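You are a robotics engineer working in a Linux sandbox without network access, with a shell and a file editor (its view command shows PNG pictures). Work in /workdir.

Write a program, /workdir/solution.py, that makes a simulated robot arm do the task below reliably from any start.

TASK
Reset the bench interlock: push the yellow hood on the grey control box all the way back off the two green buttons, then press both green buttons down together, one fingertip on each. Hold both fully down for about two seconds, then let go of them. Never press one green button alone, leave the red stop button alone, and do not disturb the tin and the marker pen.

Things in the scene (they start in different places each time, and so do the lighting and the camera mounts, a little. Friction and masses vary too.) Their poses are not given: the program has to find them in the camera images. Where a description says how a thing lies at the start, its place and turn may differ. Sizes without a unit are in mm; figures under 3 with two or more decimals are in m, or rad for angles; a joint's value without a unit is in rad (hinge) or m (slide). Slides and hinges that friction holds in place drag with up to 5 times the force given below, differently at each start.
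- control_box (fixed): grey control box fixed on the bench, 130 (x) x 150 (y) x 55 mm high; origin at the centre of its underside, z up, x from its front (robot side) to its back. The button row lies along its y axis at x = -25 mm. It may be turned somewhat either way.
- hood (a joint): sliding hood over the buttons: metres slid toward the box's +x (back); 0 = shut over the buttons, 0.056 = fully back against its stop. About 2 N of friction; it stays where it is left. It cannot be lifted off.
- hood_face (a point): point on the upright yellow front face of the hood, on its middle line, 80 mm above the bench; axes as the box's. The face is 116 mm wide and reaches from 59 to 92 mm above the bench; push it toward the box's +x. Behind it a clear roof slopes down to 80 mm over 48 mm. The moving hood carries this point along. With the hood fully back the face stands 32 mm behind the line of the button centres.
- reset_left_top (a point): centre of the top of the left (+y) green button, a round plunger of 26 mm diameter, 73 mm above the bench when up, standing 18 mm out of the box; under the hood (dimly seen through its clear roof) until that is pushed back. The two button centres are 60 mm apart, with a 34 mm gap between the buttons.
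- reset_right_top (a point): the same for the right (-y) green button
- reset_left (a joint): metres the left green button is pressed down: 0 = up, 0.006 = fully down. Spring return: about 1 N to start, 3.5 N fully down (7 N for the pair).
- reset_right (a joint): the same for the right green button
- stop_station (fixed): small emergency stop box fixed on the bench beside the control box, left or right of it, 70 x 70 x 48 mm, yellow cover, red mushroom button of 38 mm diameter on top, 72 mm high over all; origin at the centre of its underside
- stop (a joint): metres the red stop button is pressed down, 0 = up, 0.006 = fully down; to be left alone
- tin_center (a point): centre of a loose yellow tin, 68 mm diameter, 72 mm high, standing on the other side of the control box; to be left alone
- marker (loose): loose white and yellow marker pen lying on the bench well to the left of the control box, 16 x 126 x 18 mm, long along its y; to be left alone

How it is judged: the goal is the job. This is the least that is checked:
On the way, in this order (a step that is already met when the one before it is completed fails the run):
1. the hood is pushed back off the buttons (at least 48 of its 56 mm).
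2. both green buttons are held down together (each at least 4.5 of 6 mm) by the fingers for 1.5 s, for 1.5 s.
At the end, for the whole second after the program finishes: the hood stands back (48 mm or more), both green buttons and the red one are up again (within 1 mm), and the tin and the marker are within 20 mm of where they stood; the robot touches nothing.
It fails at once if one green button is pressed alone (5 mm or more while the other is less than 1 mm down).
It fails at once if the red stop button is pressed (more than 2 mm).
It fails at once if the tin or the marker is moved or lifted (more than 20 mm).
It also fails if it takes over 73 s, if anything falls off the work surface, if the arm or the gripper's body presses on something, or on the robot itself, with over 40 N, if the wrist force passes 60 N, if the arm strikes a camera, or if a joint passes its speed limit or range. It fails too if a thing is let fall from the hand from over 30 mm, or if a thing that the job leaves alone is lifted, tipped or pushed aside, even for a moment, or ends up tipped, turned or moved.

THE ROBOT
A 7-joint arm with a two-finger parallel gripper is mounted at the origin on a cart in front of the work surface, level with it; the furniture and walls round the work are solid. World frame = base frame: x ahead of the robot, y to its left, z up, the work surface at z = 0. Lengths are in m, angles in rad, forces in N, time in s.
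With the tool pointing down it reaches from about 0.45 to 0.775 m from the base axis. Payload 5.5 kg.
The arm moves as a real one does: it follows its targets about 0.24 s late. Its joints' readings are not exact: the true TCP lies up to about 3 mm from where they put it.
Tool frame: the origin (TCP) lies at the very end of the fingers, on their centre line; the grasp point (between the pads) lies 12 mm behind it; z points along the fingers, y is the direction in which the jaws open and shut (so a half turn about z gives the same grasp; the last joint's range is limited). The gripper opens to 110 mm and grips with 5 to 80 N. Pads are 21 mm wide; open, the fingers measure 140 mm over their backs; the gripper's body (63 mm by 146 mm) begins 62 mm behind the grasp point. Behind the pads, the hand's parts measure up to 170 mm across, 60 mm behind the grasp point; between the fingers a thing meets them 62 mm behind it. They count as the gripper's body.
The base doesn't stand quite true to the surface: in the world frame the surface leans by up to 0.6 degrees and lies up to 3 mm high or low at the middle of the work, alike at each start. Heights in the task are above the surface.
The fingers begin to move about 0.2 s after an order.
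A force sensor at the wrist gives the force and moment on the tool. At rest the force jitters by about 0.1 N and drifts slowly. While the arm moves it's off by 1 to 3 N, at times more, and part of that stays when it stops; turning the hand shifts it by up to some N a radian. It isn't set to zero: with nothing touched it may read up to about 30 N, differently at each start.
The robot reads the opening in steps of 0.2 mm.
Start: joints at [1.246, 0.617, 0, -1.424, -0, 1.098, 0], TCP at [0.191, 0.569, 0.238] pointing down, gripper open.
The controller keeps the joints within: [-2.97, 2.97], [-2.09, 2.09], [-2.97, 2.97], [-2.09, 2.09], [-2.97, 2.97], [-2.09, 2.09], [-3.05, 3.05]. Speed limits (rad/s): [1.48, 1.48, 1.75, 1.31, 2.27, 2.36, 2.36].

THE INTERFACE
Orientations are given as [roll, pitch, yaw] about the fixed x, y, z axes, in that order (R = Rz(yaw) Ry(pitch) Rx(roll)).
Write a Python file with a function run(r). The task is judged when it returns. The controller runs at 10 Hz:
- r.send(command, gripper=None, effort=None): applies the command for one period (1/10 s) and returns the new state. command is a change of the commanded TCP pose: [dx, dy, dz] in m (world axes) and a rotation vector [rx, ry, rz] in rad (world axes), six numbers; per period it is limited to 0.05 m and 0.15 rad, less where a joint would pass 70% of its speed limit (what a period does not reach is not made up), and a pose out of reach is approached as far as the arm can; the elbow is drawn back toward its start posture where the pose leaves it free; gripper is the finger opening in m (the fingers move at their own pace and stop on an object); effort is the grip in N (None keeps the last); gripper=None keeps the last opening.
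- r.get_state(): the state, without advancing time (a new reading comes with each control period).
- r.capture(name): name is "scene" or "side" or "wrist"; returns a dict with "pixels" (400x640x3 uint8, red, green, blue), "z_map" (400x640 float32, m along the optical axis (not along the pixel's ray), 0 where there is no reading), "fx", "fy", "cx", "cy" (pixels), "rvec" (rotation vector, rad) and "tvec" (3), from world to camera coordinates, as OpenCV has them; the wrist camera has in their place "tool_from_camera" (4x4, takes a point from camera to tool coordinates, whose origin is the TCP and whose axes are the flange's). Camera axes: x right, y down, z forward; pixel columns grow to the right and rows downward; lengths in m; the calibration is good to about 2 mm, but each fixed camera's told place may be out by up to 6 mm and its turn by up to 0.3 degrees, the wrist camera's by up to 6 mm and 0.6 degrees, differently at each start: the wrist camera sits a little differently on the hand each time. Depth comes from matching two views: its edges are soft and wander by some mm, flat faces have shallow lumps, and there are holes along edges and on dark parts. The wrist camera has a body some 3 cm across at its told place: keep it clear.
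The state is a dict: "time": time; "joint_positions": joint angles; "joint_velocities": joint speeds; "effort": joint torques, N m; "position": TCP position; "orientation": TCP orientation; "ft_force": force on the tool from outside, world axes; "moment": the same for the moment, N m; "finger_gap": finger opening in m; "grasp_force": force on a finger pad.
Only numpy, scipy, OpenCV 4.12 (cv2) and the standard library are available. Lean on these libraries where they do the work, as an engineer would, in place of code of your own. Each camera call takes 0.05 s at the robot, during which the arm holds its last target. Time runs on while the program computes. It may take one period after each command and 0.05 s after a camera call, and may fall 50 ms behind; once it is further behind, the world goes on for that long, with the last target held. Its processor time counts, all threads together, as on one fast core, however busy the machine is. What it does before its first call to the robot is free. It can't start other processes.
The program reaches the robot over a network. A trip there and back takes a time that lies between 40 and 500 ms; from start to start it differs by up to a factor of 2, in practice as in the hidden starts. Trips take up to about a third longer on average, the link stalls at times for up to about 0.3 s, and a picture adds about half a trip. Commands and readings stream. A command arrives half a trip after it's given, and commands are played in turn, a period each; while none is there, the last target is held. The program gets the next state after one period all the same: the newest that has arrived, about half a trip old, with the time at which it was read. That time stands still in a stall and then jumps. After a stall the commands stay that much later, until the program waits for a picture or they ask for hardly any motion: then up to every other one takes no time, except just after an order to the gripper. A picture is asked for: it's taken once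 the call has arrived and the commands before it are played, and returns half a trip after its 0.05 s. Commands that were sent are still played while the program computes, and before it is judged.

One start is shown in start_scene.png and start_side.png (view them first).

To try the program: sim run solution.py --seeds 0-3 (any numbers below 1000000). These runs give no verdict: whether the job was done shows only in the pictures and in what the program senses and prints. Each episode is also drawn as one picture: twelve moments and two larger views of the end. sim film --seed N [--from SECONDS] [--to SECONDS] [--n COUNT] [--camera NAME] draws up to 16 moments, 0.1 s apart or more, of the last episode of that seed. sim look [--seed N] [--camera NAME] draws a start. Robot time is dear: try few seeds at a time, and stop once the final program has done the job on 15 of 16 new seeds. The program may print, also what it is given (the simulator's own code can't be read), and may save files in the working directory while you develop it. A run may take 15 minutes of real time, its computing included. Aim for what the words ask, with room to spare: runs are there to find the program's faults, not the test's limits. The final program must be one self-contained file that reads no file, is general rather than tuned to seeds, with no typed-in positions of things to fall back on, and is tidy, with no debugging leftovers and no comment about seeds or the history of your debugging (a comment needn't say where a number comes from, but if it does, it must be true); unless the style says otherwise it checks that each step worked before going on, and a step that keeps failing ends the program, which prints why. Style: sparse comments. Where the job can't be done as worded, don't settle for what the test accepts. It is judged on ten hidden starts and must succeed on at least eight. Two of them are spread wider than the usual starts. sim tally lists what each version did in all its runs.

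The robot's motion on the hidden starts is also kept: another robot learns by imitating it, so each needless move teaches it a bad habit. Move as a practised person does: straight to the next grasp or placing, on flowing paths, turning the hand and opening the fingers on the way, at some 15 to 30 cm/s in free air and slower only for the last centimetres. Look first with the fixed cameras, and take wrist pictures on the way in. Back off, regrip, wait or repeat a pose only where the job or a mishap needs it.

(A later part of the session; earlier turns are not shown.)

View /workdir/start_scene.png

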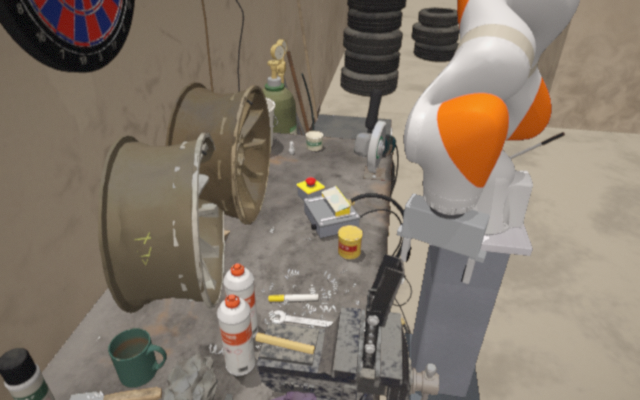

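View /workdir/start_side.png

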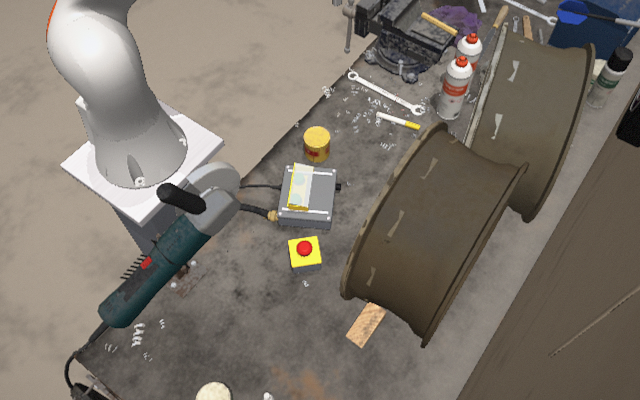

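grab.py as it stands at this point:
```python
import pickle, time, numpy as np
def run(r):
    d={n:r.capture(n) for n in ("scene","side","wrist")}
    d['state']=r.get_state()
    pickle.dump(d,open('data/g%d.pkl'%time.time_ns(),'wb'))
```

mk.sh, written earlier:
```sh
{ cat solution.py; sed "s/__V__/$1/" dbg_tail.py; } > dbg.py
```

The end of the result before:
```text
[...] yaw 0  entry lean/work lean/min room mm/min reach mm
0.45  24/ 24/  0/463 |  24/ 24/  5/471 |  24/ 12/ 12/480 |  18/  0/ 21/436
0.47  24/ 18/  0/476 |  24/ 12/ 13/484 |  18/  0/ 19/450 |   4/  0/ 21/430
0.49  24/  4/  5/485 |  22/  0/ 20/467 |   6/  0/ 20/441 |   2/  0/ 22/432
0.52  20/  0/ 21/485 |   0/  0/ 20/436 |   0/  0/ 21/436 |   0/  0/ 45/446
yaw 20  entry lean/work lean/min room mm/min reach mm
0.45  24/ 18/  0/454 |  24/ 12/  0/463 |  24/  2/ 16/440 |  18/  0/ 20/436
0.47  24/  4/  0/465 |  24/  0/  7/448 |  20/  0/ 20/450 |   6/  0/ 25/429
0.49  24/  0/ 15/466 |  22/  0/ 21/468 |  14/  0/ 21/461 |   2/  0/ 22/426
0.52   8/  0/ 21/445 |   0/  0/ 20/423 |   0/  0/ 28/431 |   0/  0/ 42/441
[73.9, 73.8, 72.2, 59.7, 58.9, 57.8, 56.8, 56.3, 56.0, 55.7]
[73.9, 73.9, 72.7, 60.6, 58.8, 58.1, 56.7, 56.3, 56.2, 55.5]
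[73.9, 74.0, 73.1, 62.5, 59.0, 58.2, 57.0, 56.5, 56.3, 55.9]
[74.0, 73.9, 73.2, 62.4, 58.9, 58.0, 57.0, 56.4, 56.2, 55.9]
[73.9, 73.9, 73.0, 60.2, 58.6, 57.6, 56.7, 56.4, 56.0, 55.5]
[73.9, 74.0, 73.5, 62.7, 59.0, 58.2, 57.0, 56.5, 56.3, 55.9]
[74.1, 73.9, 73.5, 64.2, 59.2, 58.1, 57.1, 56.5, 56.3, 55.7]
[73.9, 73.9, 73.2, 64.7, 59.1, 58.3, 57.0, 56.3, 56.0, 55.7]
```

```bash
cd /workdir; sh mk.sh 0; sim run dbg.py --seeds 2; { cat dbg.py; cat <<'E'

_ph=Job.push_hood;_pb=Job.press_buttons;N=[0,0]
def ph(self):
    N[0]+=1;b=self.box
    if N[0]==1:self.box=b*box_frame(0,0,.018,0)
    ok=_ph(self);self.box=b;return ok
def pb(self):
    N[1]+=1;b=self.box
    if N[1]==1:self.box=b*box_frame(0,0,.008,0)
    ok=_pb(self);self.box=b;return ok
Job.push_hood=ph;Job.press_buttons=pb
E
} > fault.py; sim run fault.py --seeds 5; cat solution.py
```

```text
seed 2: ran (16.37 s, 0.32 s of it while the program computed)
  peaks (forces smoothed over 0.04 s; joint_speed as a share of its limit): {'wrist_N': 32.95, 'joint_speed': 0.35}
  printed:
    lean 6 0.024 room 0.021; lean 0 0.0 room 0.05; box [0.5104 0.0436 0.0028] 4.9 vs guess [ -2.1 -13.9   2.8] face -41.2
    seat True thr 12.2 past -0.4 mm, 1.8 s
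    seat True thr 12.0 past -0.1 mm, 2.1 s
    box [0.5094 0.0444 0.0042] 4.7 vs guess [-0.9  0.8  1.4] face 6.8
    Done: hood pushed back, both buttons held and released.
    pictures 5
    extra load L/R 19.0 6.6 z at hood contact 83.5 max hood F 18.9
    held 2.15 s F [-4.9  2.7 31.2] left-right 20.2 N pos [-24.7   0.2  66.8] q4 -1.97
seed 2 drawn, picture: /workdir/pics/film_32_2.png
1 run
seed 5: ran (32.72 s, 0.29 s of it while the program computed)
  peaks (forces smoothed over 0.04 s; joint_speed as a share of its limit): {'wrist_N': 28.22, 'joint_speed': 0.33}
  printed:
    lean 0 0.0 room 0.092; lean 0 0.0 room 0.028; box [0.5828 0.1146 0.0029] 6.2 vs guess [ 0.3 -2.9  2.9] face -42.9
    seat False thr 7.0 past 4.0 mm, 2.9 s
    box [0.5821 0.1152 0.0049] 6.2 vs guess [-0.8  0.6  2. ] face -43.4
    seat True thr 11.8 past 0.3 mm, 1.5 s
    seat False thr 12.0 past 4.1 mm, 4.6 s
    box [0.582  0.115  0.0053] 6.2 vs guess [-0.  -0.1  0.4] face 6.7
    seat True thr 12.0 past 2.2 mm, 3.7 s
    box [0.5821 0.1151 0.0047] 6.2 vs guess [ 0.1  0.  -0.6] face 6.9
    Done: hood pushed back, both buttons held and released.
    pictures 7
    extra load L/R 16.0 2.8 z at hood contact 101.3 max hood F 26.9
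    held 2.05 s F [-8.6 -0.8 26.4] left-right 13.8 N pos [-25.7   0.5  67. ] q4 -1.86
seed 5 drawn, picture: /workdir/pics/film_33_5.png
1 run
"""Reset the bench interlock: slide the hood back, then hold both green buttons down."""
from itertools import product

import cv2
import numpy as np
from scipy.ndimage import uniform_filter1d
from scipy.optimize import least_squares
from scipy.spatial.transform import Rotation

DT = 0.1

# Control box, in its own frame (m).
BOX_HALF = np.array([0.065, 0.075])
BOX_TOP = 0.055
FACE_SHUT, FACE_BACK = -0.049, 0.007
HOOD_HALF_WIDTH, HOOD_LENGTH = 0.058, 0.048
HOOD_TOP, HOOD_TAIL = 0.092, 0.080
BUTTON_X, BUTTON_TOP, BUTTON_TRAVEL = -0.025, 0.073, 0.006

# Hand and arm (m).
FINGER_HALF_WIDTH = 0.0105
FINGER_SIDE, PAD_LEDGE = -0.010, -0.0273  # tool x and z of faces the wrist camera sees
FINGER_GAP = 0.046  # puts the fingertips' centres 60 mm apart
WRIST = np.array([0, 0, -0.284])
SHOULDER = np.array([0, 0, 0.36])
MIN_REACH = 0.43  # shoulder to wrist, short of the elbow's limit
HAND_PARTS = [  # rounded boxes in the tool frame: centre, half sizes, radius
    ((0, 0, -0.115), (0.032, 0.075, 0.042), 0.0),
    ((-0.071, 0.005, -0.137), (0.018, 0.018, 0.018), 0.0),
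    ((0, 0, -0.19), (0, 0, 0.02), 0.055),
    ((0, 0, -0.275), (0, 0, 0.01), 0.08),
]
CLEARANCE = 0.02
PUSH_STIFFNESS, PRESS_STIFFNESS = 11000.0, 32000.0  # N per m that the target leads the blocked hand

PUSH_HEIGHT = (BUTTON_TOP + HOOD_TOP) / 2
PUSH_SIDES = (0.0, 0.012, -0.012, 0.024, -0.024)  # both fingers stay on the face
RUN_UP = 0.018  # gap between fingers and hood on the way down
LOOK_X, LOOK_HEIGHT = FACE_SHUT - FINGER_HALF_WIDTH - RUN_UP, 0.145
PUSH_FEEL, PRESS_FEEL = 0.0005, 0.001  # last stretch before each end stop, which is felt out
STOP_TOLERANCE = 0.004
BUTTON_FORCE = 7.0
SEAT_FORCE = 5.0  # extra force that shows an end stop
HOLD_FORCE = 28.0
MAX_FORCE = 45.0
HOLD_TIME = 1.6  # link and arm delays bring this to about 2 s
TRIES = 3


class Failure(Exception):
    pass


class Frame:
    """A rigid pose."""

    def __init__(self, position, rotation):
        self.p, self.R = np.asarray(position, float), rotation

    def out(self, points):
        return points @ self.R.as_matrix().T + self.p

    def into(self, points):
        return (points - self.p) @ self.R.as_matrix()

    def __mul__(self, other):
        return Frame(self.out(other.p), self.R * other.R)


def tool_frame(state):
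    return Frame(state["position"], Rotation.from_euler("xyz", state["orientation"]))


def box_frame(x, y, z, yaw):
    return Frame([x, y, z], Rotation.from_euler("z", yaw))


def outside_box(points):
    """How far box-frame points lie outside the box's outline, seen from above."""
    return np.maximum(abs(points[..., 0]) - BOX_HALF[0], abs(points[..., 1]) - BOX_HALF[1])


# ---------------------------------------------------------------- seeing

def point_map(shot, z):
    """Camera-frame point for each pixel of the depth image z; NaN where there is no reading."""
    lens = np.array([[shot["fx"], 0, shot["cx"]], [0, shot["fy"], shot["cy"]], [0, 0, 1]])
    v, u = np.indices(z.shape, np.float32)
    z = np.where(z > 0, z, np.nan)
    return np.dstack([u * z, v * z, z]) @ np.linalg.inv(lens).T


def fixed_cloud(shot):
    """World points within reach, with heights measured from the bench."""
    z = shot["z_map"]
    smooth = cv2.morphologyEx(z, cv2.MORPH_GRADIENT, np.ones((3, 3))) < 0.04
    world = Frame(np.ravel(shot["tvec"]), Rotation.from_rotvec(np.ravel(shot["rvec"])))
    pts = world.into(point_map(shot, z)[smooth])
    pts = pts[(pts[:, 0] > 0.2) & (np.hypot(pts[:, 0], pts[:, 1]) < 0.85) & (abs(pts[:, 2] - 0.25) < 0.28)]
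    pts[:, 2] -= np.median(pts[pts[:, 2] < 0.025, 2])
    return pts


def calibrate_mount(shot):
    """The wrist camera's pose on the hand, shifted so that it sees the open fingers where they are."""
    told = np.asarray(shot["tool_from_camera"])
    mount = Frame(told[:3, 3], Rotation.from_matrix(told[:3, :3]))
    pts = mount.out(point_map(shot, shot["z_map"])[shot["z_map"] < 0.2])
    x, y, z = pts[(abs(pts[:, 0]) < 0.02) & (abs(pts[:, 1]) < 0.08) & (abs(pts[:, 2] + 0.024) < 0.032)].T
    side = np.median(x[abs(x - np.percentile(x, 25)) < 0.0015])
    inner = (x > side + 0.004) & (x < side + 0.016)
    pads = inner & (z > -0.019) & (z < -0.009)
    left, right = np.median(y[pads & (y > 0)]), np.median(y[pads & (y < 0)])
    behind_pad = np.maximum(y - left, right - y)
    ledge = np.median(z[inner & (abs(behind_pad - 0.0015) < 0.0006) & (abs(z - PAD_LEDGE) < 0.011)])
    error = np.array([side - FINGER_SIDE, (left + right) / 2, ledge - PAD_LEDGE])
    if not np.all(abs(error) < 0.012):
        raise Failure("the wrist camera does not see the fingers where they should be")
    return Frame(mount.p - error, mount.R)


def find_box(cloud):
    """Match the height pattern of bench, lid and hood against the fixed cameras' points."""
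    cell, size, half = 0.005, 344, 24
    origin = np.array([0.0, -0.86])
    ij = ((cloud[:, :2] - origin) / cell).astype(int)
    bands = [(-0.02, 0.025), (0.046, 0.066), (0.075, 0.1)]
    layers = np.zeros((size // 2, size, 3), np.float32)
    for k, (low, high) in enumerate(bands):
        layers[(*ij[(cloud[:, 2] > low) & (cloud[:, 2] < high)].T, k)] = 1

    grid = (np.moveaxis(np.indices((2 * half + 1,) * 2), 0, -1) - half) * cell
    best = (0, None)
    for yaw in np.radians(np.arange(-75, 76, 5)):
        local = grid @ box_frame(0, 0, 0, yaw).R.as_matrix()[:2, :2]
        x, y, outside = local[..., 0], local[..., 1], outside_box(local)
        box, rim = outside < 0, (outside > 0.004) & (outside < 0.016)
        hood = (x > FACE_SHUT) & (x < FACE_SHUT + HOOD_LENGTH) & (abs(y) < HOOD_HALF_WIDTH)
        lid = box & ~hood
        pattern = np.dstack([0.5 * rim - box, 1.0 * lid - hood - rim, 2.0 * hood - lid - rim])
        scores = cv2.matchTemplate(layers, pattern.astype(np.float32), cv2.TM_CCORR)
        _, score, _, (j, i) = cv2.minMaxLoc(scores / pattern.clip(0).sum())
        if score > best[0]:
            best = (score, box_frame(*(origin + (np.array([i, j]) + half + 0.5) * cell), 0, yaw))
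    if best[0] < 0.25:
        raise Failure("the fixed cameras do not show the control box")
    return best[1]


def measure_box(shot, camera, guess):
    """Fit the lid's outline in a wrist picture. Returns the box frame and the x of the hood's face."""
    eye = guess.into(camera.p)
    pts = Frame(eye, guess.R.inv() * camera.R).out(point_map(shot, cv2.medianBlur(shot["z_map"], 5)))
    z = pts[..., 2]
    beyond = outside_box(pts)
    lid = z[(beyond < -0.005) & (abs(z - BOX_TOP) < 0.015)]
    if lid.size < 2000:
        raise Failure("the wrist camera does not show the box's lid")
    top = np.median(lid)

    raised = (z > top - 0.012).astype(np.uint8)
    border = (raised > cv2.erode(raised, np.ones((3, 3)))) & (beyond < 0.025) & (z < top + 0.003)
    rays = pts[border] - eye
    outline = eye + rays * ((top - eye[2]) / rays[:, 2:])

    def misfit(q):
        return outside_box(box_frame(q[0], q[1], 0, q[2]).into(outline))

    q = np.zeros(3)
    for scale in (0.006, 0.001):
        q = least_squares(misfit, q, loss="cauchy", f_scale=scale).x
    fit = box_frame(q[0], q[1], top - BOX_TOP, q[2])
    on_edge = fit.into(outline)[abs(misfit(q)) < 0.002]
    if min(np.sum(on_edge[:, 0] < 0.003 - BOX_HALF[0]), np.sum(abs(on_edge[:, 1]) > BOX_HALF[1] - 0.003)) < 60:
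        raise Failure("the lid's outline in the wrist picture does not fit the box")

    pts = fit.into(pts[beyond < 0.02])
    rim = (abs(outside_box(pts) + 0.008) < 0.004) & (abs(pts[:, 2] - BOX_TOP) < 0.006)
    fit.p[2] += np.median(pts[rim, 2]) - BOX_TOP
    x, y, z = pts.T
    crest = x[(abs(y) < 0.8 * HOOD_HALF_WIDTH) & (abs(z - HOOD_TOP) < 0.007)]
    if crest.size < 500:
        raise Failure("the wrist camera does not show the hood")
    return guess * fit, np.percentile(crest, 1)


# ---------------------------------------------------------------- planning

def tall_things(cloud, box):
    """Points filling whatever stands higher than the hood near the box."""
    cell = 0.008
    pts = cloud[(cloud[:, 2] > 0.115) & (np.linalg.norm(cloud[:, :2] - box.p[:2], axis=1) < 0.26)]
    voxels, count = np.unique(np.round(pts / cell), axis=0, return_counts=True)
    tops = voxels[count > 1] * cell
    columns = np.vstack([tops - [0, 0, drop] for drop in np.arange(0, 0.3, 2 * cell)])
    return np.unique(np.round(columns[columns[:, 2] > 0.115] / cell), axis=0) * cell


def hand_pose(box, x, z, lean, side=0.0):
    """Fingers down, jaws along the button row, camera to the back; lean tips the wrist to the back."""
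    return box * Frame([x, side, z], Rotation.from_euler("y", np.pi + lean))


def finger_lead(lean):
    """How far ahead of the TCP the fingers meet the hood's face."""
    return FINGER_HALF_WIDTH * np.cos(lean) + (HOOD_TOP - PUSH_HEIGHT) * max(np.tan(lean), 0)


def room(tool, obstacles):
    """Distance from the hand to the nearest obstacle."""
    if not len(obstacles):
        return np.inf
    pts = tool.into(obstacles)
    return min(np.linalg.norm((abs(pts - centre) - half).clip(0), axis=1).min() - radius
               for centre, half, radius in HAND_PARTS)


def choose_stance(box, places, obstacles, sides=(0.0,)):
    """The least lean and side shift that keep the hand clear and the elbow in range at these (x, z) places."""
    stances = product(np.radians(np.arange(-16, 25, 2)), sides)
    best = (-np.inf, None)
    for stance in sorted(stances, key=lambda s: abs(s[0]) + 5 * abs(s[1])):
        tools = [hand_pose(box, x, z, *stance) for x, z in places]
        spare = min(min(room(t, obstacles) - CLEARANCE, np.linalg.norm(t.out(WRIST) - SHOULDER) - MIN_REACH)
                    for t in tools)
        if spare >= 0:
            return stance
        best = max(best, (spare, stance))
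    return best[1]


# ---------------------------------------------------------------- moving

class Arm:
    def __init__(self, robot):
        self.robot = robot
        self.state = robot.get_state()
        self.target = tool_frame(self.state)
        self.gripper = None
        self.tare()

    def tare(self):
        self.zero = np.array(self.state["ft_force"])

    def force(self):
        return self.state["ft_force"] - self.zero

    def step(self, pose):
        turn = (pose.R * self.target.R.inv()).as_rotvec()
        self.state = self.robot.send(np.r_[pose.p - self.target.p, turn], gripper=self.gripper)
        self.target, self.gripper = pose, None

    def hold(self, periods):
        for _ in range(periods):
            self.step(self.target)

    def move(self, legs, blend=3, guarded=True):
        """Flow through (pose, speed) legs with rounded corners. Returns the forces met on the way."""
        start = self.target
        knots, times = [np.r_[start.p, 0, 0, 0]], [0.0]
        for pose, speed in legs:
            knots.append(np.r_[pose.p, (pose.R * start.R.inv()).as_rotvec()])
            shift, turn = np.linalg.norm((knots[-1] - knots[-2]).reshape(2, 3), axis=1)
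            times.append(times[-1] + max(shift / speed, turn / 0.8, 0.01))
        clock = DT * np.arange(2 - blend, np.ceil(times[-1] / DT) + blend)
        path = np.column_stack([np.interp(clock, times, axis) for axis in np.transpose(knots)])
        for _ in range(2):
            path = uniform_filter1d(path, blend, axis=0, mode="nearest")
        path[-1] = knots[-1]

        forces = []
        for q in path:
            self.step(Frame(q[:3], Rotation.from_rotvec(q[3:]) * start.R))
            forces.append(self.force())
            if guarded and np.linalg.norm(forces[-1]) > MAX_FORCE:
                self.step(tool_frame(self.state))
                raise Failure("the hand ran into something")
        return np.array(forces)

    def withdraw(self, shift, speed):
        self.move([(Frame(self.target.p + shift, self.target.R), speed)], guarded=False)

    def seat(self, stop, direction, force, lead):
        """Feel forward until the hand is resisted with this force; true if that happens at the stop.

        The target stays within lead of the measured hand, which bounds the force at any link delay.
        """
        for _ in range(80):
            past = (self.state["position"] - stop) @ direction
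            if -self.force() @ direction > force:
                return abs(past) < STOP_TOLERANCE
            if past > STOP_TOLERANCE:
                break
            slack = lead - (self.target.p - self.state["position"]) @ direction
            self.step(Frame(self.target.p + np.clip(slack, 0, 0.0005) * direction, self.target.R))
        return False


# ---------------------------------------------------------------- the job

class Job:
    def __init__(self, robot):
        self.robot = robot
        cloud = np.vstack([fixed_cloud(robot.capture(name)) for name in ("scene", "side")])
        self.mount = calibrate_mount(robot.capture("wrist"))
        self.box, self.face = find_box(cloud), FACE_SHUT

        obstacles = tall_things(cloud, self.box)
        self.entry_lean, self.side = choose_stance(
            self.box, [(LOOK_X, LOOK_HEIGHT), (LOOK_X, PUSH_HEIGHT)], obstacles, PUSH_SIDES)
        self.lean, _ = choose_stance(
            self.box, [(FACE_BACK - FINGER_HALF_WIDTH, PUSH_HEIGHT), (BUTTON_X, BUTTON_TOP - BUTTON_TRAVEL)], obstacles)
        self.arm = Arm(robot)

    def look(self):
        """Measure box and hood with the wrist camera, as the hand comes to rest."""
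        arm, trouble = self.arm, None
        for attempt in range(TRIES):
            arm.hold(2)
            shot = self.robot.capture("wrist")
            arm.state = self.robot.get_state()
            tool = tool_frame(arm.state)
            if np.linalg.norm(tool.p - arm.target.p) > 0.002:
                if attempt == 0:
                    continue
                arm.target = tool  # the controller clipped part of the way
            try:
                self.box, self.face = measure_box(shot, tool * self.mount, self.box)
            except Failure as failure:
                trouble = failure
                continue
            arm.tare()
            return
        raise trouble

    def approach(self):
        self.arm.gripper = FINGER_GAP
        self.arm.move([(hand_pose(self.box, LOOK_X, LOOK_HEIGHT, self.entry_lean, self.side), 0.28)], blend=5)
        self.look()
        if abs(self.arm.state["finger_gap"] - FINGER_GAP) > 0.003:
            raise Failure("the fingers did not close to the buttons' spacing")

    def rise(self):
        climb = LOOK_HEIGHT - self.box.into(self.arm.target.p)[2]
        if climb > 0.01:
            self.arm.withdraw([0, 0, climb], 0.15)

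    def push_hood(self):
        """Slide the hood to its stop with both fingers, passing above the buttons."""
        box, back = self.box, self.box.R.apply([1, 0, 0])
        touch = self.face - finger_lead(self.entry_lean)
        stop = FACE_BACK - finger_lead(self.lean)
        entry = (self.entry_lean, self.side)
        forces = self.arm.move([
            (hand_pose(box, touch - RUN_UP, PUSH_HEIGHT + 0.008, *entry), 0.16),
            (hand_pose(box, touch - RUN_UP + 0.005, PUSH_HEIGHT, *entry), 0.08),
            (hand_pose(box, touch, PUSH_HEIGHT, *entry), 0.06),
            (hand_pose(box, stop - PUSH_FEEL, PUSH_HEIGHT, self.lean, self.side), 0.07),
        ])
        drag = np.clip(np.median(-forces[-3:] @ back), 2.0, 12.0)
        lead = (drag + SEAT_FORCE + 8.0) / PUSH_STIFFNESS
        return self.arm.seat(box.out([stop, self.side, PUSH_HEIGHT]), back, drag + SEAT_FORCE, lead)

    def press_buttons(self):
        """Press both buttons to the bottom and keep them there."""
        arm, box, down = self.arm, self.box, np.array([0, 0, -1.0])
        # A leaning fingertip presses with its lower edge, which is kept well on the button.
        x = BUTTON_X - np.clip(0.06 * self.lean, -0.006, 0.006)
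        top = BUTTON_TOP + FINGER_HALF_WIDTH * abs(np.sin(self.lean))
        bottom = top - BUTTON_TRAVEL
        arm.move([
            (hand_pose(box, x, top + 0.008, self.lean), 0.08),
            (hand_pose(box, x, bottom + PRESS_FEEL, self.lean), 0.025),
        ])
        lead = HOLD_FORCE / PRESS_STIFFNESS
        if not arm.seat(box.out([x, 0, bottom]), down, BUTTON_FORCE + SEAT_FORCE, lead):
            return False
        firm = np.r_[arm.target.p[:2], arm.state["position"][2] - lead]
        until = arm.state["time"] + HOLD_TIME
        while arm.state["time"] < until:
            arm.step(Frame(firm, arm.target.R))
            if -arm.force() @ down < BUTTON_FORCE:
                return False
        return True

    def open_hood(self):
        for _ in range(TRIES):
            if self.push_hood():
                return
            self.arm.withdraw(self.box.R.apply([-0.006, 0, 0]), 0.05)
            self.rise()
            self.look()
            if self.hood_is_back():
                return
        raise Failure("the hood does not go all the way back")

    def hood_is_back(self):
        return self.face > FACE_BACK - STOP_TOLERANCE

    def reset(self):
        for _ in range(TRIES):
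            held = self.press_buttons()
            self.rise()
            self.look()
            if not self.hood_is_back():
                raise Failure("the hood is not standing at its stop")
            if held:
                return
        raise Failure("the buttons could not be held fully down")


def run(r):
    job = None
    try:
        job = Job(r)
        job.approach()
        job.open_hood()
        job.reset()
        print("Done: hood pushed back, both buttons held and released.")
    except Failure as failure:
        print(f"Stopped: {failure}.")
        if job:
            job.rise()
```

```bash
cd /workdir; sed -i 's/^HOOD_TOP, HOOD_TAIL = 0.092, 0.080/HOOD_TOP = 0.092/; s/^HOLD_FORCE = 28.0/PUSH_SPARE = 8.0  # room above that for the push to keep moving\nHOLD_FORCE = 28.0  # firm enough to bottom both buttons on a slightly tilted box/; s/SEAT_FORCE + 8.0/SEAT_FORCE + PUSH_SPARE/' solution.py; sim run solution.py --seeds 100-107 | grep -v -e printed: -e drawn
```

```text
seed 100: ran (15.1 s, 0.22 s of it while the program computed)
  peaks (forces smoothed over 0.04 s; joint_speed as a share of its limit): {'wrist_N': 28.87, 'joint_speed': 0.33}
    Done: hood pushed back, both buttons held and released.
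seed 101: ran (15.75 s, 0.24 s of it while the program computed)
  peaks (forces smoothed over 0.04 s; joint_speed as a share of its limit): {'wrist_N': 25.89, 'joint_speed': 0.36}
    Done: hood pushed back, both buttons held and released.
seed 102: ran (15.65 s, 0.23 s of it while the program computed)
  peaks (forces smoothed over 0.04 s; joint_speed as a share of its limit): {'wrist_N': 33.93, 'joint_speed': 0.37}
    Done: hood pushed back, both buttons held and released.
seed 103: stopped at 4.63 s: the force at the wrist passed 60 N (4.63 s, 0.39 s of it while the program computed)
  peaks (forces smoothed over 0.04 s; joint_speed as a share of its limit): {'wrist_N': 65.73, 'joint_speed': 0.36}
seed 104: ran (15.85 s, 0.22 s of it while the program computed)
  peaks (forces smoothed over 0.04 s; joint_speed as a share of its limit): {'wrist_N': 28.92, 'joint_speed': 0.31}
    Done: hood pushed back, both buttons held and released.
seed 105: ran (16.28 s, 0.23 s of it while the program computed)
  peaks (forces smoothed over 0.04 s; joint_speed as a share of its limit): {'wrist_N': 26.11, 'joint_speed': 0.31}
    Done: hood pushed back, both buttons held and released.
seed 106: stopped at 4.40 s: the force at the wrist passed 60 N (4.4 s, 0.37 s of it while the program computed)
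  peaks (forces smoothed over 0.04 s; joint_speed as a share of its limit): {'wrist_N': 66.63, 'joint_speed': 0.36}
seed 107: ran (16.07 s, 0.23 s of it while the program computed)
  peaks (forces smoothed over 0.04 s; joint_speed as a share of its limit): {'wrist_N': 33.31, 'joint_speed': 0.36}
    Done: hood pushed back, both buttons held and released.
8 run
```

```bash
cd /workdir; ls -t pics | head; sim film --seed 103 --from 3.4 --to 4.7 --n 4 --camera side;  sim film --seed 106 --from 3.2 --to 4.4 --n 4 --camera side; cp pics/film_*_103.png pics/a.png; cp pics/film_*_106.png pics/b.png
```

View /workdir/pics/a.png

View /workdir/pics/b.png

```text
film_41_107.png
film_41_106.png
film_41_105.png
film_41_104.png
film_41_103.png
film_41_102.png
film_41_101.png
film_41_100.png
film_33_5.png
film_32_2.png
picture: /workdir/pics/part_2_103.png
picture: /workdir/pics/part_3_106.png
```

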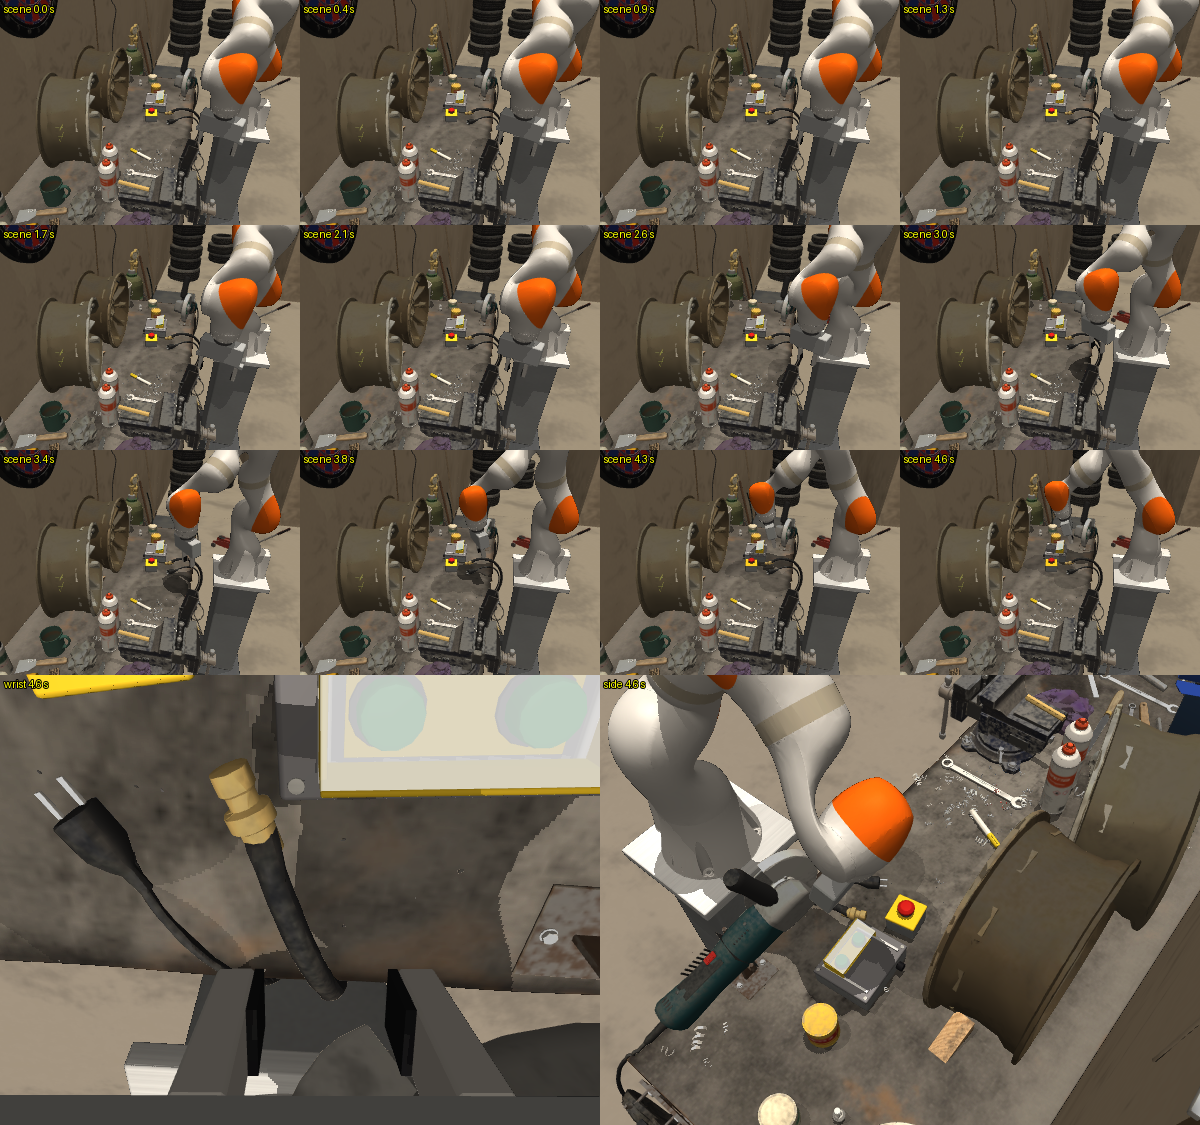

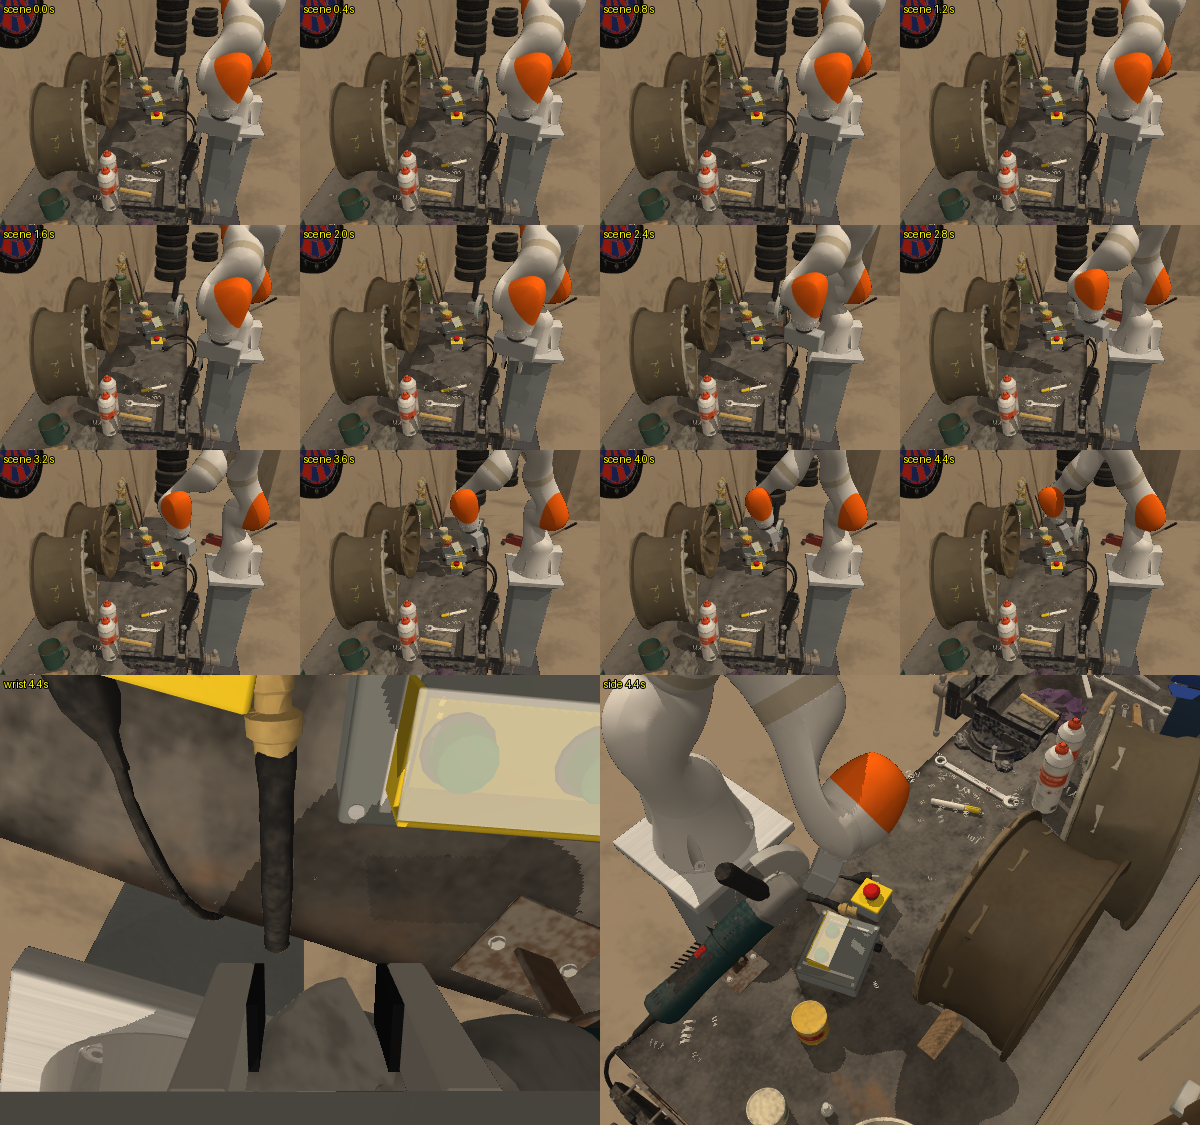

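```bash
cd /workdir; sim run grab.py --seeds 103,106 | grep -c ran; sim run grab.py --seeds 200-223 | grep -c ran; cat > t6.py <<'E'
from solution import *
import pickle,glob
fs=sorted(glob.glob('data/g*.pkl'));ims=[]
for i,f in enumerate(fs):
    d=pickle.load(open(f,'rb'));cl=np.vstack([fixed_cloud(d[n]) for n in('scene','side')]);b=find_box(cl);calibrate_mount(d['wrist'])
    print(i,b.p[:2].round(3),b.R.as_rotvec(degrees=True)[2].round(),end=' | ' if i%3<2 else '\n')
    if i in(16,17):
        row=[]
        P=cl[(cl[:,0]<.72)&(abs(cl[:,1]+.03)<.25)]
        H=np.full((250,250),-1.);np.maximum.at(H,(((.72-P[:,0])/.0021).astype(int),((.22-P[:,1])/.002).astype(int).clip(0,249)),P[:,2])
        H=cv2.dilate(H,np.ones((2,2)));h=cv2.applyColorMap(np.clip((H+.01)/.35*255,0,255).astype('u1'),cv2.COLORMAP_TURBO);h[H<-.05]=0
        row.append(cv2.resize(h,(500,500)))
        for a,sg,o in((0,1,.22),(1,-1,-.22)):
            im=np.full((500,500,3),255,'u1');im[::50]=200;im[:,::50]=200;Q=P[P[:,0]<.65]
            u=((sg*Q[:,a]-(.2 if a==0 else -.25))*1000).astype(int).clip(0,499);v=(450-Q[:,2]*1000).astype(int).clip(0,499)
            im[v,u]=cv2.applyColorMap(np.clip((Q[:,1-a]-(-.2 if a==0 else .25))/.3*255,0,255).astype('u1'),cv2.COLORMAP_TURBO)[:,0];row.append(im)
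        ims.append(np.hstack(row))
cv2.imwrite('pics/w.png',np.vstack(ims))
E
python3 t6.py
```

View /workdir/pics/w.png

```text
2
24
0 [0.498 0.128] 20.0 | 1 [0.512 0.057] 5.0 | 2 [0.473 0.093] -10.0
3 [0.572 0.158] 0.0 | 4 [0.562 0.123] 5.0 | 5 [0.488 0.098] -10.0
6 [0.492 0.113] -10.0 | 7 [0.582 0.118] 5.0 | 8 [0.538 0.057] -15.0
9 [0.508 0.113] -10.0 | 10 [0.498 0.098] -10.0 | 11 [0.518 0.118] 45.0
12 [0.548 0.103] 0.0 | 13 [0.478 0.277] 0.0 | 14 [0.518 0.273] -5.0
15 [0.508 0.247] 25.0 | 16 [ 0.488 -0.047] 20.0 | 17 [ 0.512 -0.037] 0.0
18 [0.508 0.172] -20.0 | 19 [0.458 0.138] 25.0 | 20 [0.488 0.133] 0.0
21 [0.578 0.068] 10.0 | 22 [0.548 0.192] 0.0 | 23 [0.492 0.003] -15.0
24 [0.518 0.052] 5.0 | 25 [ 0.503 -0.007] -5.0 | 26 [0.468 0.247] 25.0
27 [0.538 0.148] -25.0 | 28 [0.498 0.093] -15.0 | 29 [0.498 0.088] 0.0
30 [ 0.518 -0.002] 5.0 | 31 [0.538 0.243] 0.0 | 32 [0.532 0.142] 10.0
33 [ 0.478 -0.047] -5.0 | 34 [0.542 0.093] -15.0 | 35 [0.562 0.047] 5.0
36 [0.568 0.202] 0.0 | 37 [0.468 0.113] 20.0 | 38 [ 0.568 -0.047] 20.0
39 [0.532 0.152] 20.0 | 40 [0.503 0.083] 25.0 | 41 [0.558 0.162] 15.0
```

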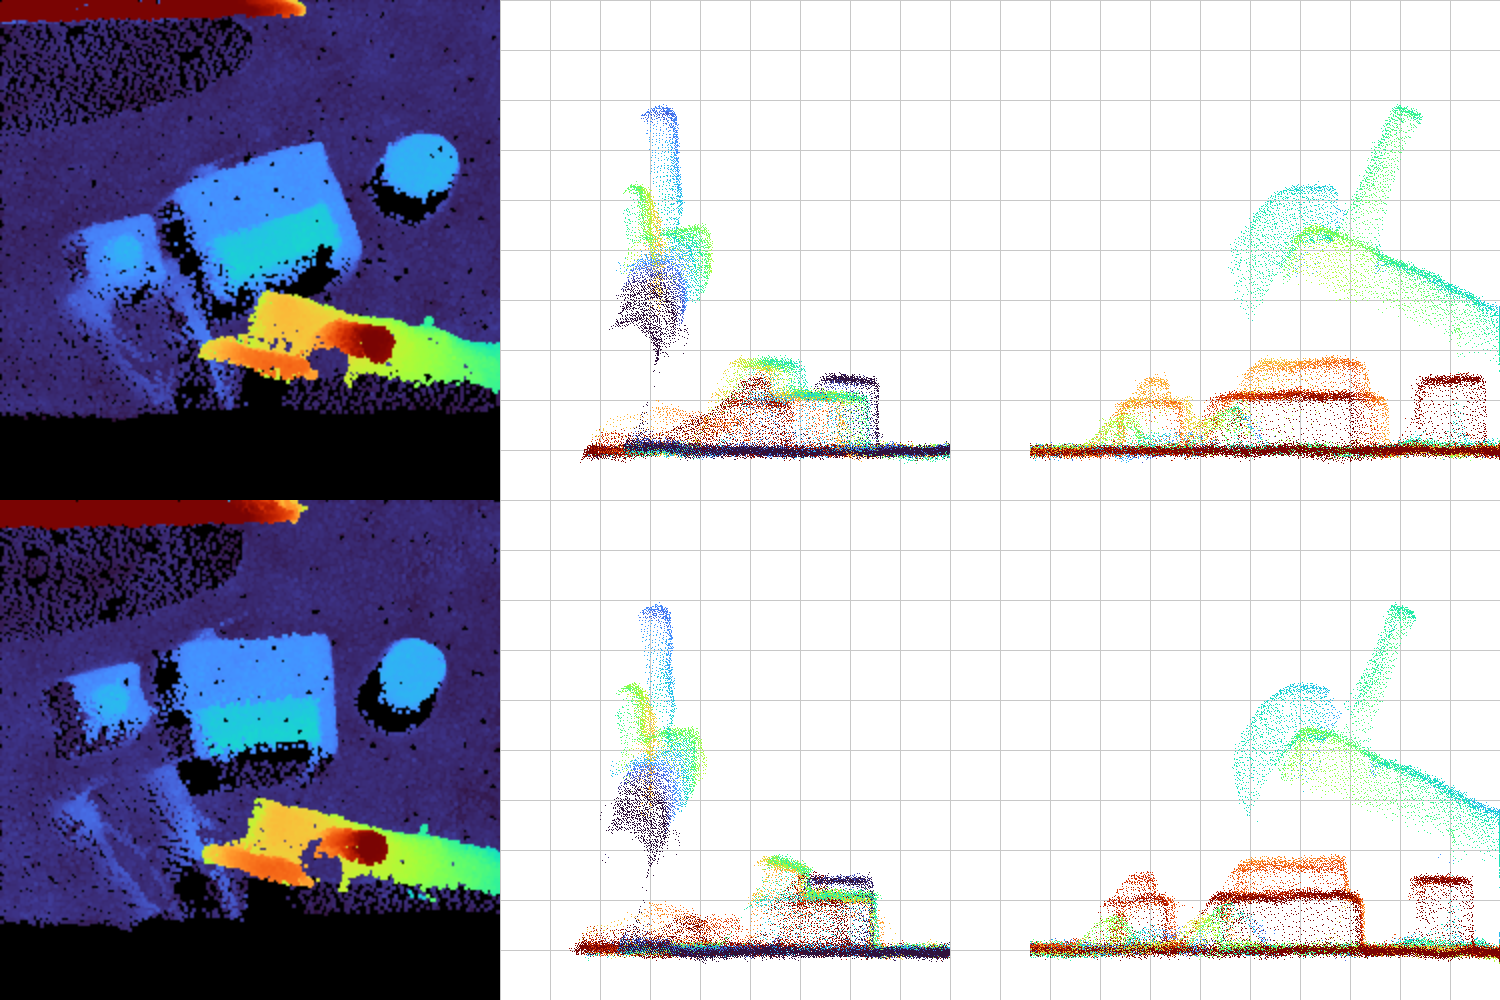

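```bash
cd /workdir; cp solution.py v1.py; { cat solution.py; cat <<'E'

def run(r):
    cloud=np.vstack([fixed_cloud(r.capture(n)) for n in('scene','side')]);b=find_box(cloud);ob=tall_things(cloud,b)
    l,sd=choose_stance(b,[(LOOK_X,LOOK_HEIGHT),(LOOK_X,PUSH_HEIGHT)],ob,PUSH_SIDES)
    arm=Arm(r);arm.gripper=FINGER_GAP;a=arm.target;g=hand_pose(b,LOOK_X,LOOK_HEIGHT,l,sd);w=(g.R*a.R.inv()).as_rotvec()
    at=lambda u:Frame(a.p+(g.p-a.p)*u,Rotation.from_rotvec(w*u)*a.R)
    u=next(u for u in np.arange(.5,1,.005) if room(at(u),ob)<.035);arm.move([(at(u),.28)],blend=5);arm.hold(6);arm.tare()
    for i in range(90):
        u+=.0012;arm.step(at(u));t=tool_frame(arm.state);f=np.linalg.norm(arm.force())
        if i%8==0 or f>4:print(t.p.round(3),round(room(t,ob)*1000,1),arm.force().round(1),t.into(ob)[np.argmin(np.linalg.norm((abs(t.into(ob)-HAND_PARTS[0][0])-HAND_PARTS[0][1]).clip(0),axis=1))].round(3))
        if f>4:break
    arm.move([(at(u-.05),.1)],guarded=False)
E
} > e3.py; sim run e3.py --seeds 103,106
```

```text
seed 103: ran (13.63 s, 0.45 s of it while the program computed)
  peaks (forces smoothed over 0.04 s; joint_speed as a share of its limit): {'wrist_N': 40.68, 'joint_speed': 0.36}
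  printed:
    [0.398 0.054 0.159] 33.4 [-0.2  0.  -0. ] [ 0.042 -0.097 -0.05 ]
    [0.4   0.05  0.158] 31.4 [ 0.1  0.1 -0. ] [ 0.042 -0.094 -0.05 ]
    [0.402 0.045 0.158] 28.6 [-0.1 -0.1  0.1] [ 0.042 -0.089 -0.05 ]
    [0.404 0.04  0.157] 26.2 [-0.   0.1 -0.1] [ 0.043 -0.083 -0.051]
    [0.406 0.034 0.156] 23.6 [-0.   0.1 -0.3] [ 0.037 -0.087 -0.053]
    [0.409 0.028 0.155] 20.6 [-0.1 -0.4 -0.6] [ 0.042 -0.089 -0.061]
    [0.411 0.022 0.154] 17.7 [-0.2 -0.1 -0.4] [ 0.043 -0.083 -0.061]
    [0.413 0.017 0.153] 16.6 [-0.4 -0.4  0.2] [ 0.044 -0.077 -0.062]
    [0.416 0.011 0.152] 17.1 [-0.6  0.   0.2] [ 0.045 -0.072 -0.062]
    [0.416 0.01  0.152] 17.2 [-2.8  4.6  1.4] [ 0.045 -0.071 -0.062]
seed 106: ran (15.17 s, 0.42 s of it while the program computed)
  peaks (forces smoothed over 0.04 s; joint_speed as a share of its limit): {'wrist_N': 35.15, 'joint_speed': 0.36}
  printed:
    [0.363 0.073 0.164] 34.8 [-0.  -0.2  0.1] [ 0.061 -0.059 -0.053]
    [0.364 0.07  0.163] 34.1 [ 0.2  0.2 -0.1] [ 0.06  -0.056 -0.054]
    [0.366 0.064 0.162] 32.6 [-0.1 -0.3 -0.1] [ 0.059 -0.051 -0.055]
    [0.368 0.058 0.161] 31.3 [-0.1  0.  -0.2] [ 0.058 -0.045 -0.056]
    [0.371 0.052 0.16 ] 30.1 [-0.3  0.4 -0.4] [ 0.057 -0.039 -0.056]
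    [0.373 0.046 0.16 ] 28.9 [ 0.   0.2 -0.5] [ 0.056 -0.033 -0.057]
    [0.375 0.04  0.159] 27.3 [-0.3  0.   0.3] [ 0.031 -0.092 -0.052]
    [0.377 0.034 0.158] 23.0 [ 0.3 -0.4 -0.4] [ 0.03  -0.086 -0.053]
    [0.379 0.028 0.157] 19.8 [ 0.5 -0.3 -0.3] [ 0.029 -0.08  -0.054]
    [0.381 0.023 0.156] 17.4 [ 0.3 -0.2 -0.3] [ 0.041 -0.078 -0.059]
    [0.383 0.016 0.155] 14.7 [ 0.3 -0.4 -0.6] [ 0.037 -0.082 -0.061]
    [0.384 0.013 0.155] 13.0 [-1.8  5.   1.4] [ 0.037 -0.079 -0.062]
seed 103 drawn, picture: /workdir/pics/film_69_103.png
seed 106 drawn, picture: /workdir/pics/film_69_106.png
2 run
```

```bash
cd /workdir; cat > t7.py <<'E'
from v1 import *
import pickle,glob
fs=sorted(glob.glob('data/g*.pkl'));ims=[]
for i,p in((17,[.416,.010,.152]),(16,[.384,.013,.155])):
    d=pickle.load(open(fs[i],'rb'));cs=[fixed_cloud(d[n]) for n in('scene','side')];cl=np.vstack(cs);b=find_box(cl);ob=tall_things(cl,b)
    l,sd=choose_stance(b,[(LOOK_X,LOOK_HEIGHT),(LOOK_X,PUSH_HEIGHT)],ob,PUSH_SIDES);a=tool_frame(d['state']);g=hand_pose(b,LOOK_X,LOOK_HEIGHT,l,sd)
    u=(p[1]-a.p[1])/(g.p[1]-a.p[1]);t=Frame(a.p+(g.p-a.p)*u,Rotation.from_rotvec((g.R*a.R.inv()).as_rotvec()*u)*a.R);print(t.p,np.degrees(l),sd)
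    for P in cs+[ob]:
        P=P[P[:,2]>.11];Q=t.into(P);D=np.linalg.norm((abs(Q-(0,0,-.037))-(.0105,.037,.037)).clip(0),axis=1);k=np.argsort(D)[2];print(D[k].round(4),P[k].round(3),Q[k].round(3))
E
python3 t7.py
```

```text
[0.41591601 0.01       0.15224882] 20.0 0.0
0.0216 [ 0.398 -0.037  0.181] [ 0.031 -0.045 -0.021]
0.0176 [ 0.405 -0.041  0.177] [ 0.023 -0.049 -0.019]
0.0126 [ 0.408 -0.04   0.152] [ 0.012 -0.049  0.004]
[0.38412294 0.013      0.15461679] 24.000000000000004 0.024
0.0155 [ 0.389 -0.031  0.185] [ 0.025 -0.041 -0.024]
0.0159 [0.361 0.002 0.156] [0.024 0.    0.009]
0.0118 [ 0.384 -0.032  0.152] [ 0.017 -0.041  0.009]
```

```bash
cd /workdir; cat >> t7.py <<'E'
    from scipy.spatial import ConvexHull,cKDTree
    for P in cs[1:]+[cl]:
        G=P[(P[:,2]>.1)&(P[:,0]<.43)&(P[:,0]>.28)&(P[:,1]<.04)];G=G[cKDTree(G).query_ball_point(G,.008,return_length=True)>6];E=ConvexHull(G).equations
        for nm,c,h in(('fing',(0,0,-.037),(.0105,.037,.037)),('body',*HAND_PARTS[0][:2]),('rail',(0,0,-.08),(.024,.085,.008))):
            q=np.stack(np.meshgrid(*[np.linspace(-1,1,15)]*3),-1).reshape(-1,3)*h+c;W=t.out(q);D=(W@E[:,:3].T+E[:,3]).max(1);k=D.argmin();print('  ',nm,D[k].round(4),W[k].round(3),q[k].round(3))
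    im=np.full((900,900,3),255,'u1')
    for P,col in zip(cs,((255,0,0),(0,0,255))):
        P=P[(P[:,2]>.1)&(P[:,0]<.5)&(abs(P[:,1]+.1)<.19)&(P[:,0]>.28)]
        for x,y,z in P:cv2.circle(im,(int((.1-y)*2250),int((.55-x)*2250)),1,col)
    for c,h in(((0,0,-.037),(.0105,.037,.037)),HAND_PARTS[0][:2]):
        for s in np.array(list(product((-1,1),repeat=3))):
            for ax in range(3):
                s2=s.copy();s2[ax]*=-1;A=[t.out(np.array(c)+k*np.array(h)) for k in(s,s2)];cv2.line(im,*[(int((.1-w[1])*2250),int((.55-w[0])*2250)) for w in A],(0,128,0))
    ims.append(im[:620])
cv2.imwrite('pics/w.png',np.hstack(ims))
E
python3 t7.py; sim film --seed 106 --from 13.2 --to 13.6 --n 1 --camera wrist;sim film --seed 103 --from 11.5 --to 11.9 --n 1 --camera side
```

View /workdir/pics/w.png

```text
[0.41591601 0.01       0.15224882] 20.0 0.0
0.0216 [ 0.398 -0.037  0.181] [ 0.031 -0.045 -0.021]
0.0176 [ 0.405 -0.041  0.177] [ 0.023 -0.049 -0.019]
0.0126 [ 0.408 -0.04   0.152] [ 0.012 -0.049  0.004]
   fing 0.0154 [ 0.416 -0.028  0.175] [ 0.01  -0.037 -0.021]
   body 0.0182 [ 0.416 -0.067  0.23 ] [ 0.032 -0.075 -0.073]
   rail 0.0242 [ 0.423 -0.064  0.227] [ 0.024 -0.073 -0.072]
   fing 0.0154 [ 0.416 -0.028  0.175] [ 0.01  -0.037 -0.021]
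   body 0.0182 [ 0.416 -0.067  0.23 ] [ 0.032 -0.075 -0.073]
   rail 0.0242 [ 0.423 -0.064  0.227] [ 0.024 -0.073 -0.072]
[0.38412294 0.013      0.15461679] 24.000000000000004 0.024
0.0155 [ 0.389 -0.031  0.185] [ 0.025 -0.041 -0.024]
0.0159 [0.361 0.002 0.156] [0.024 0.    0.009]
0.0118 [ 0.384 -0.032  0.152] [ 0.017 -0.041  0.009]
   fing 0.0032 [ 0.393 -0.024  0.163] [ 0.01  -0.037 -0.005]
   body 0.0115 [ 0.414 -0.057  0.233] [ 0.032 -0.075 -0.073]
   rail 0.0158 [ 0.42  -0.052  0.229] [ 0.024 -0.073 -0.072]
   fing 0.0032 [ 0.393 -0.024  0.163] [ 0.01  -0.037 -0.005]
   body 0.0115 [ 0.414 -0.057  0.233] [ 0.032 -0.075 -0.073]
   rail 0.0158 [ 0.42  -0.052  0.229] [ 0.024 -0.073 -0.072]
picture: /workdir/pics/part_4_106.png
picture: /workdir/pics/part_5_103.png
```

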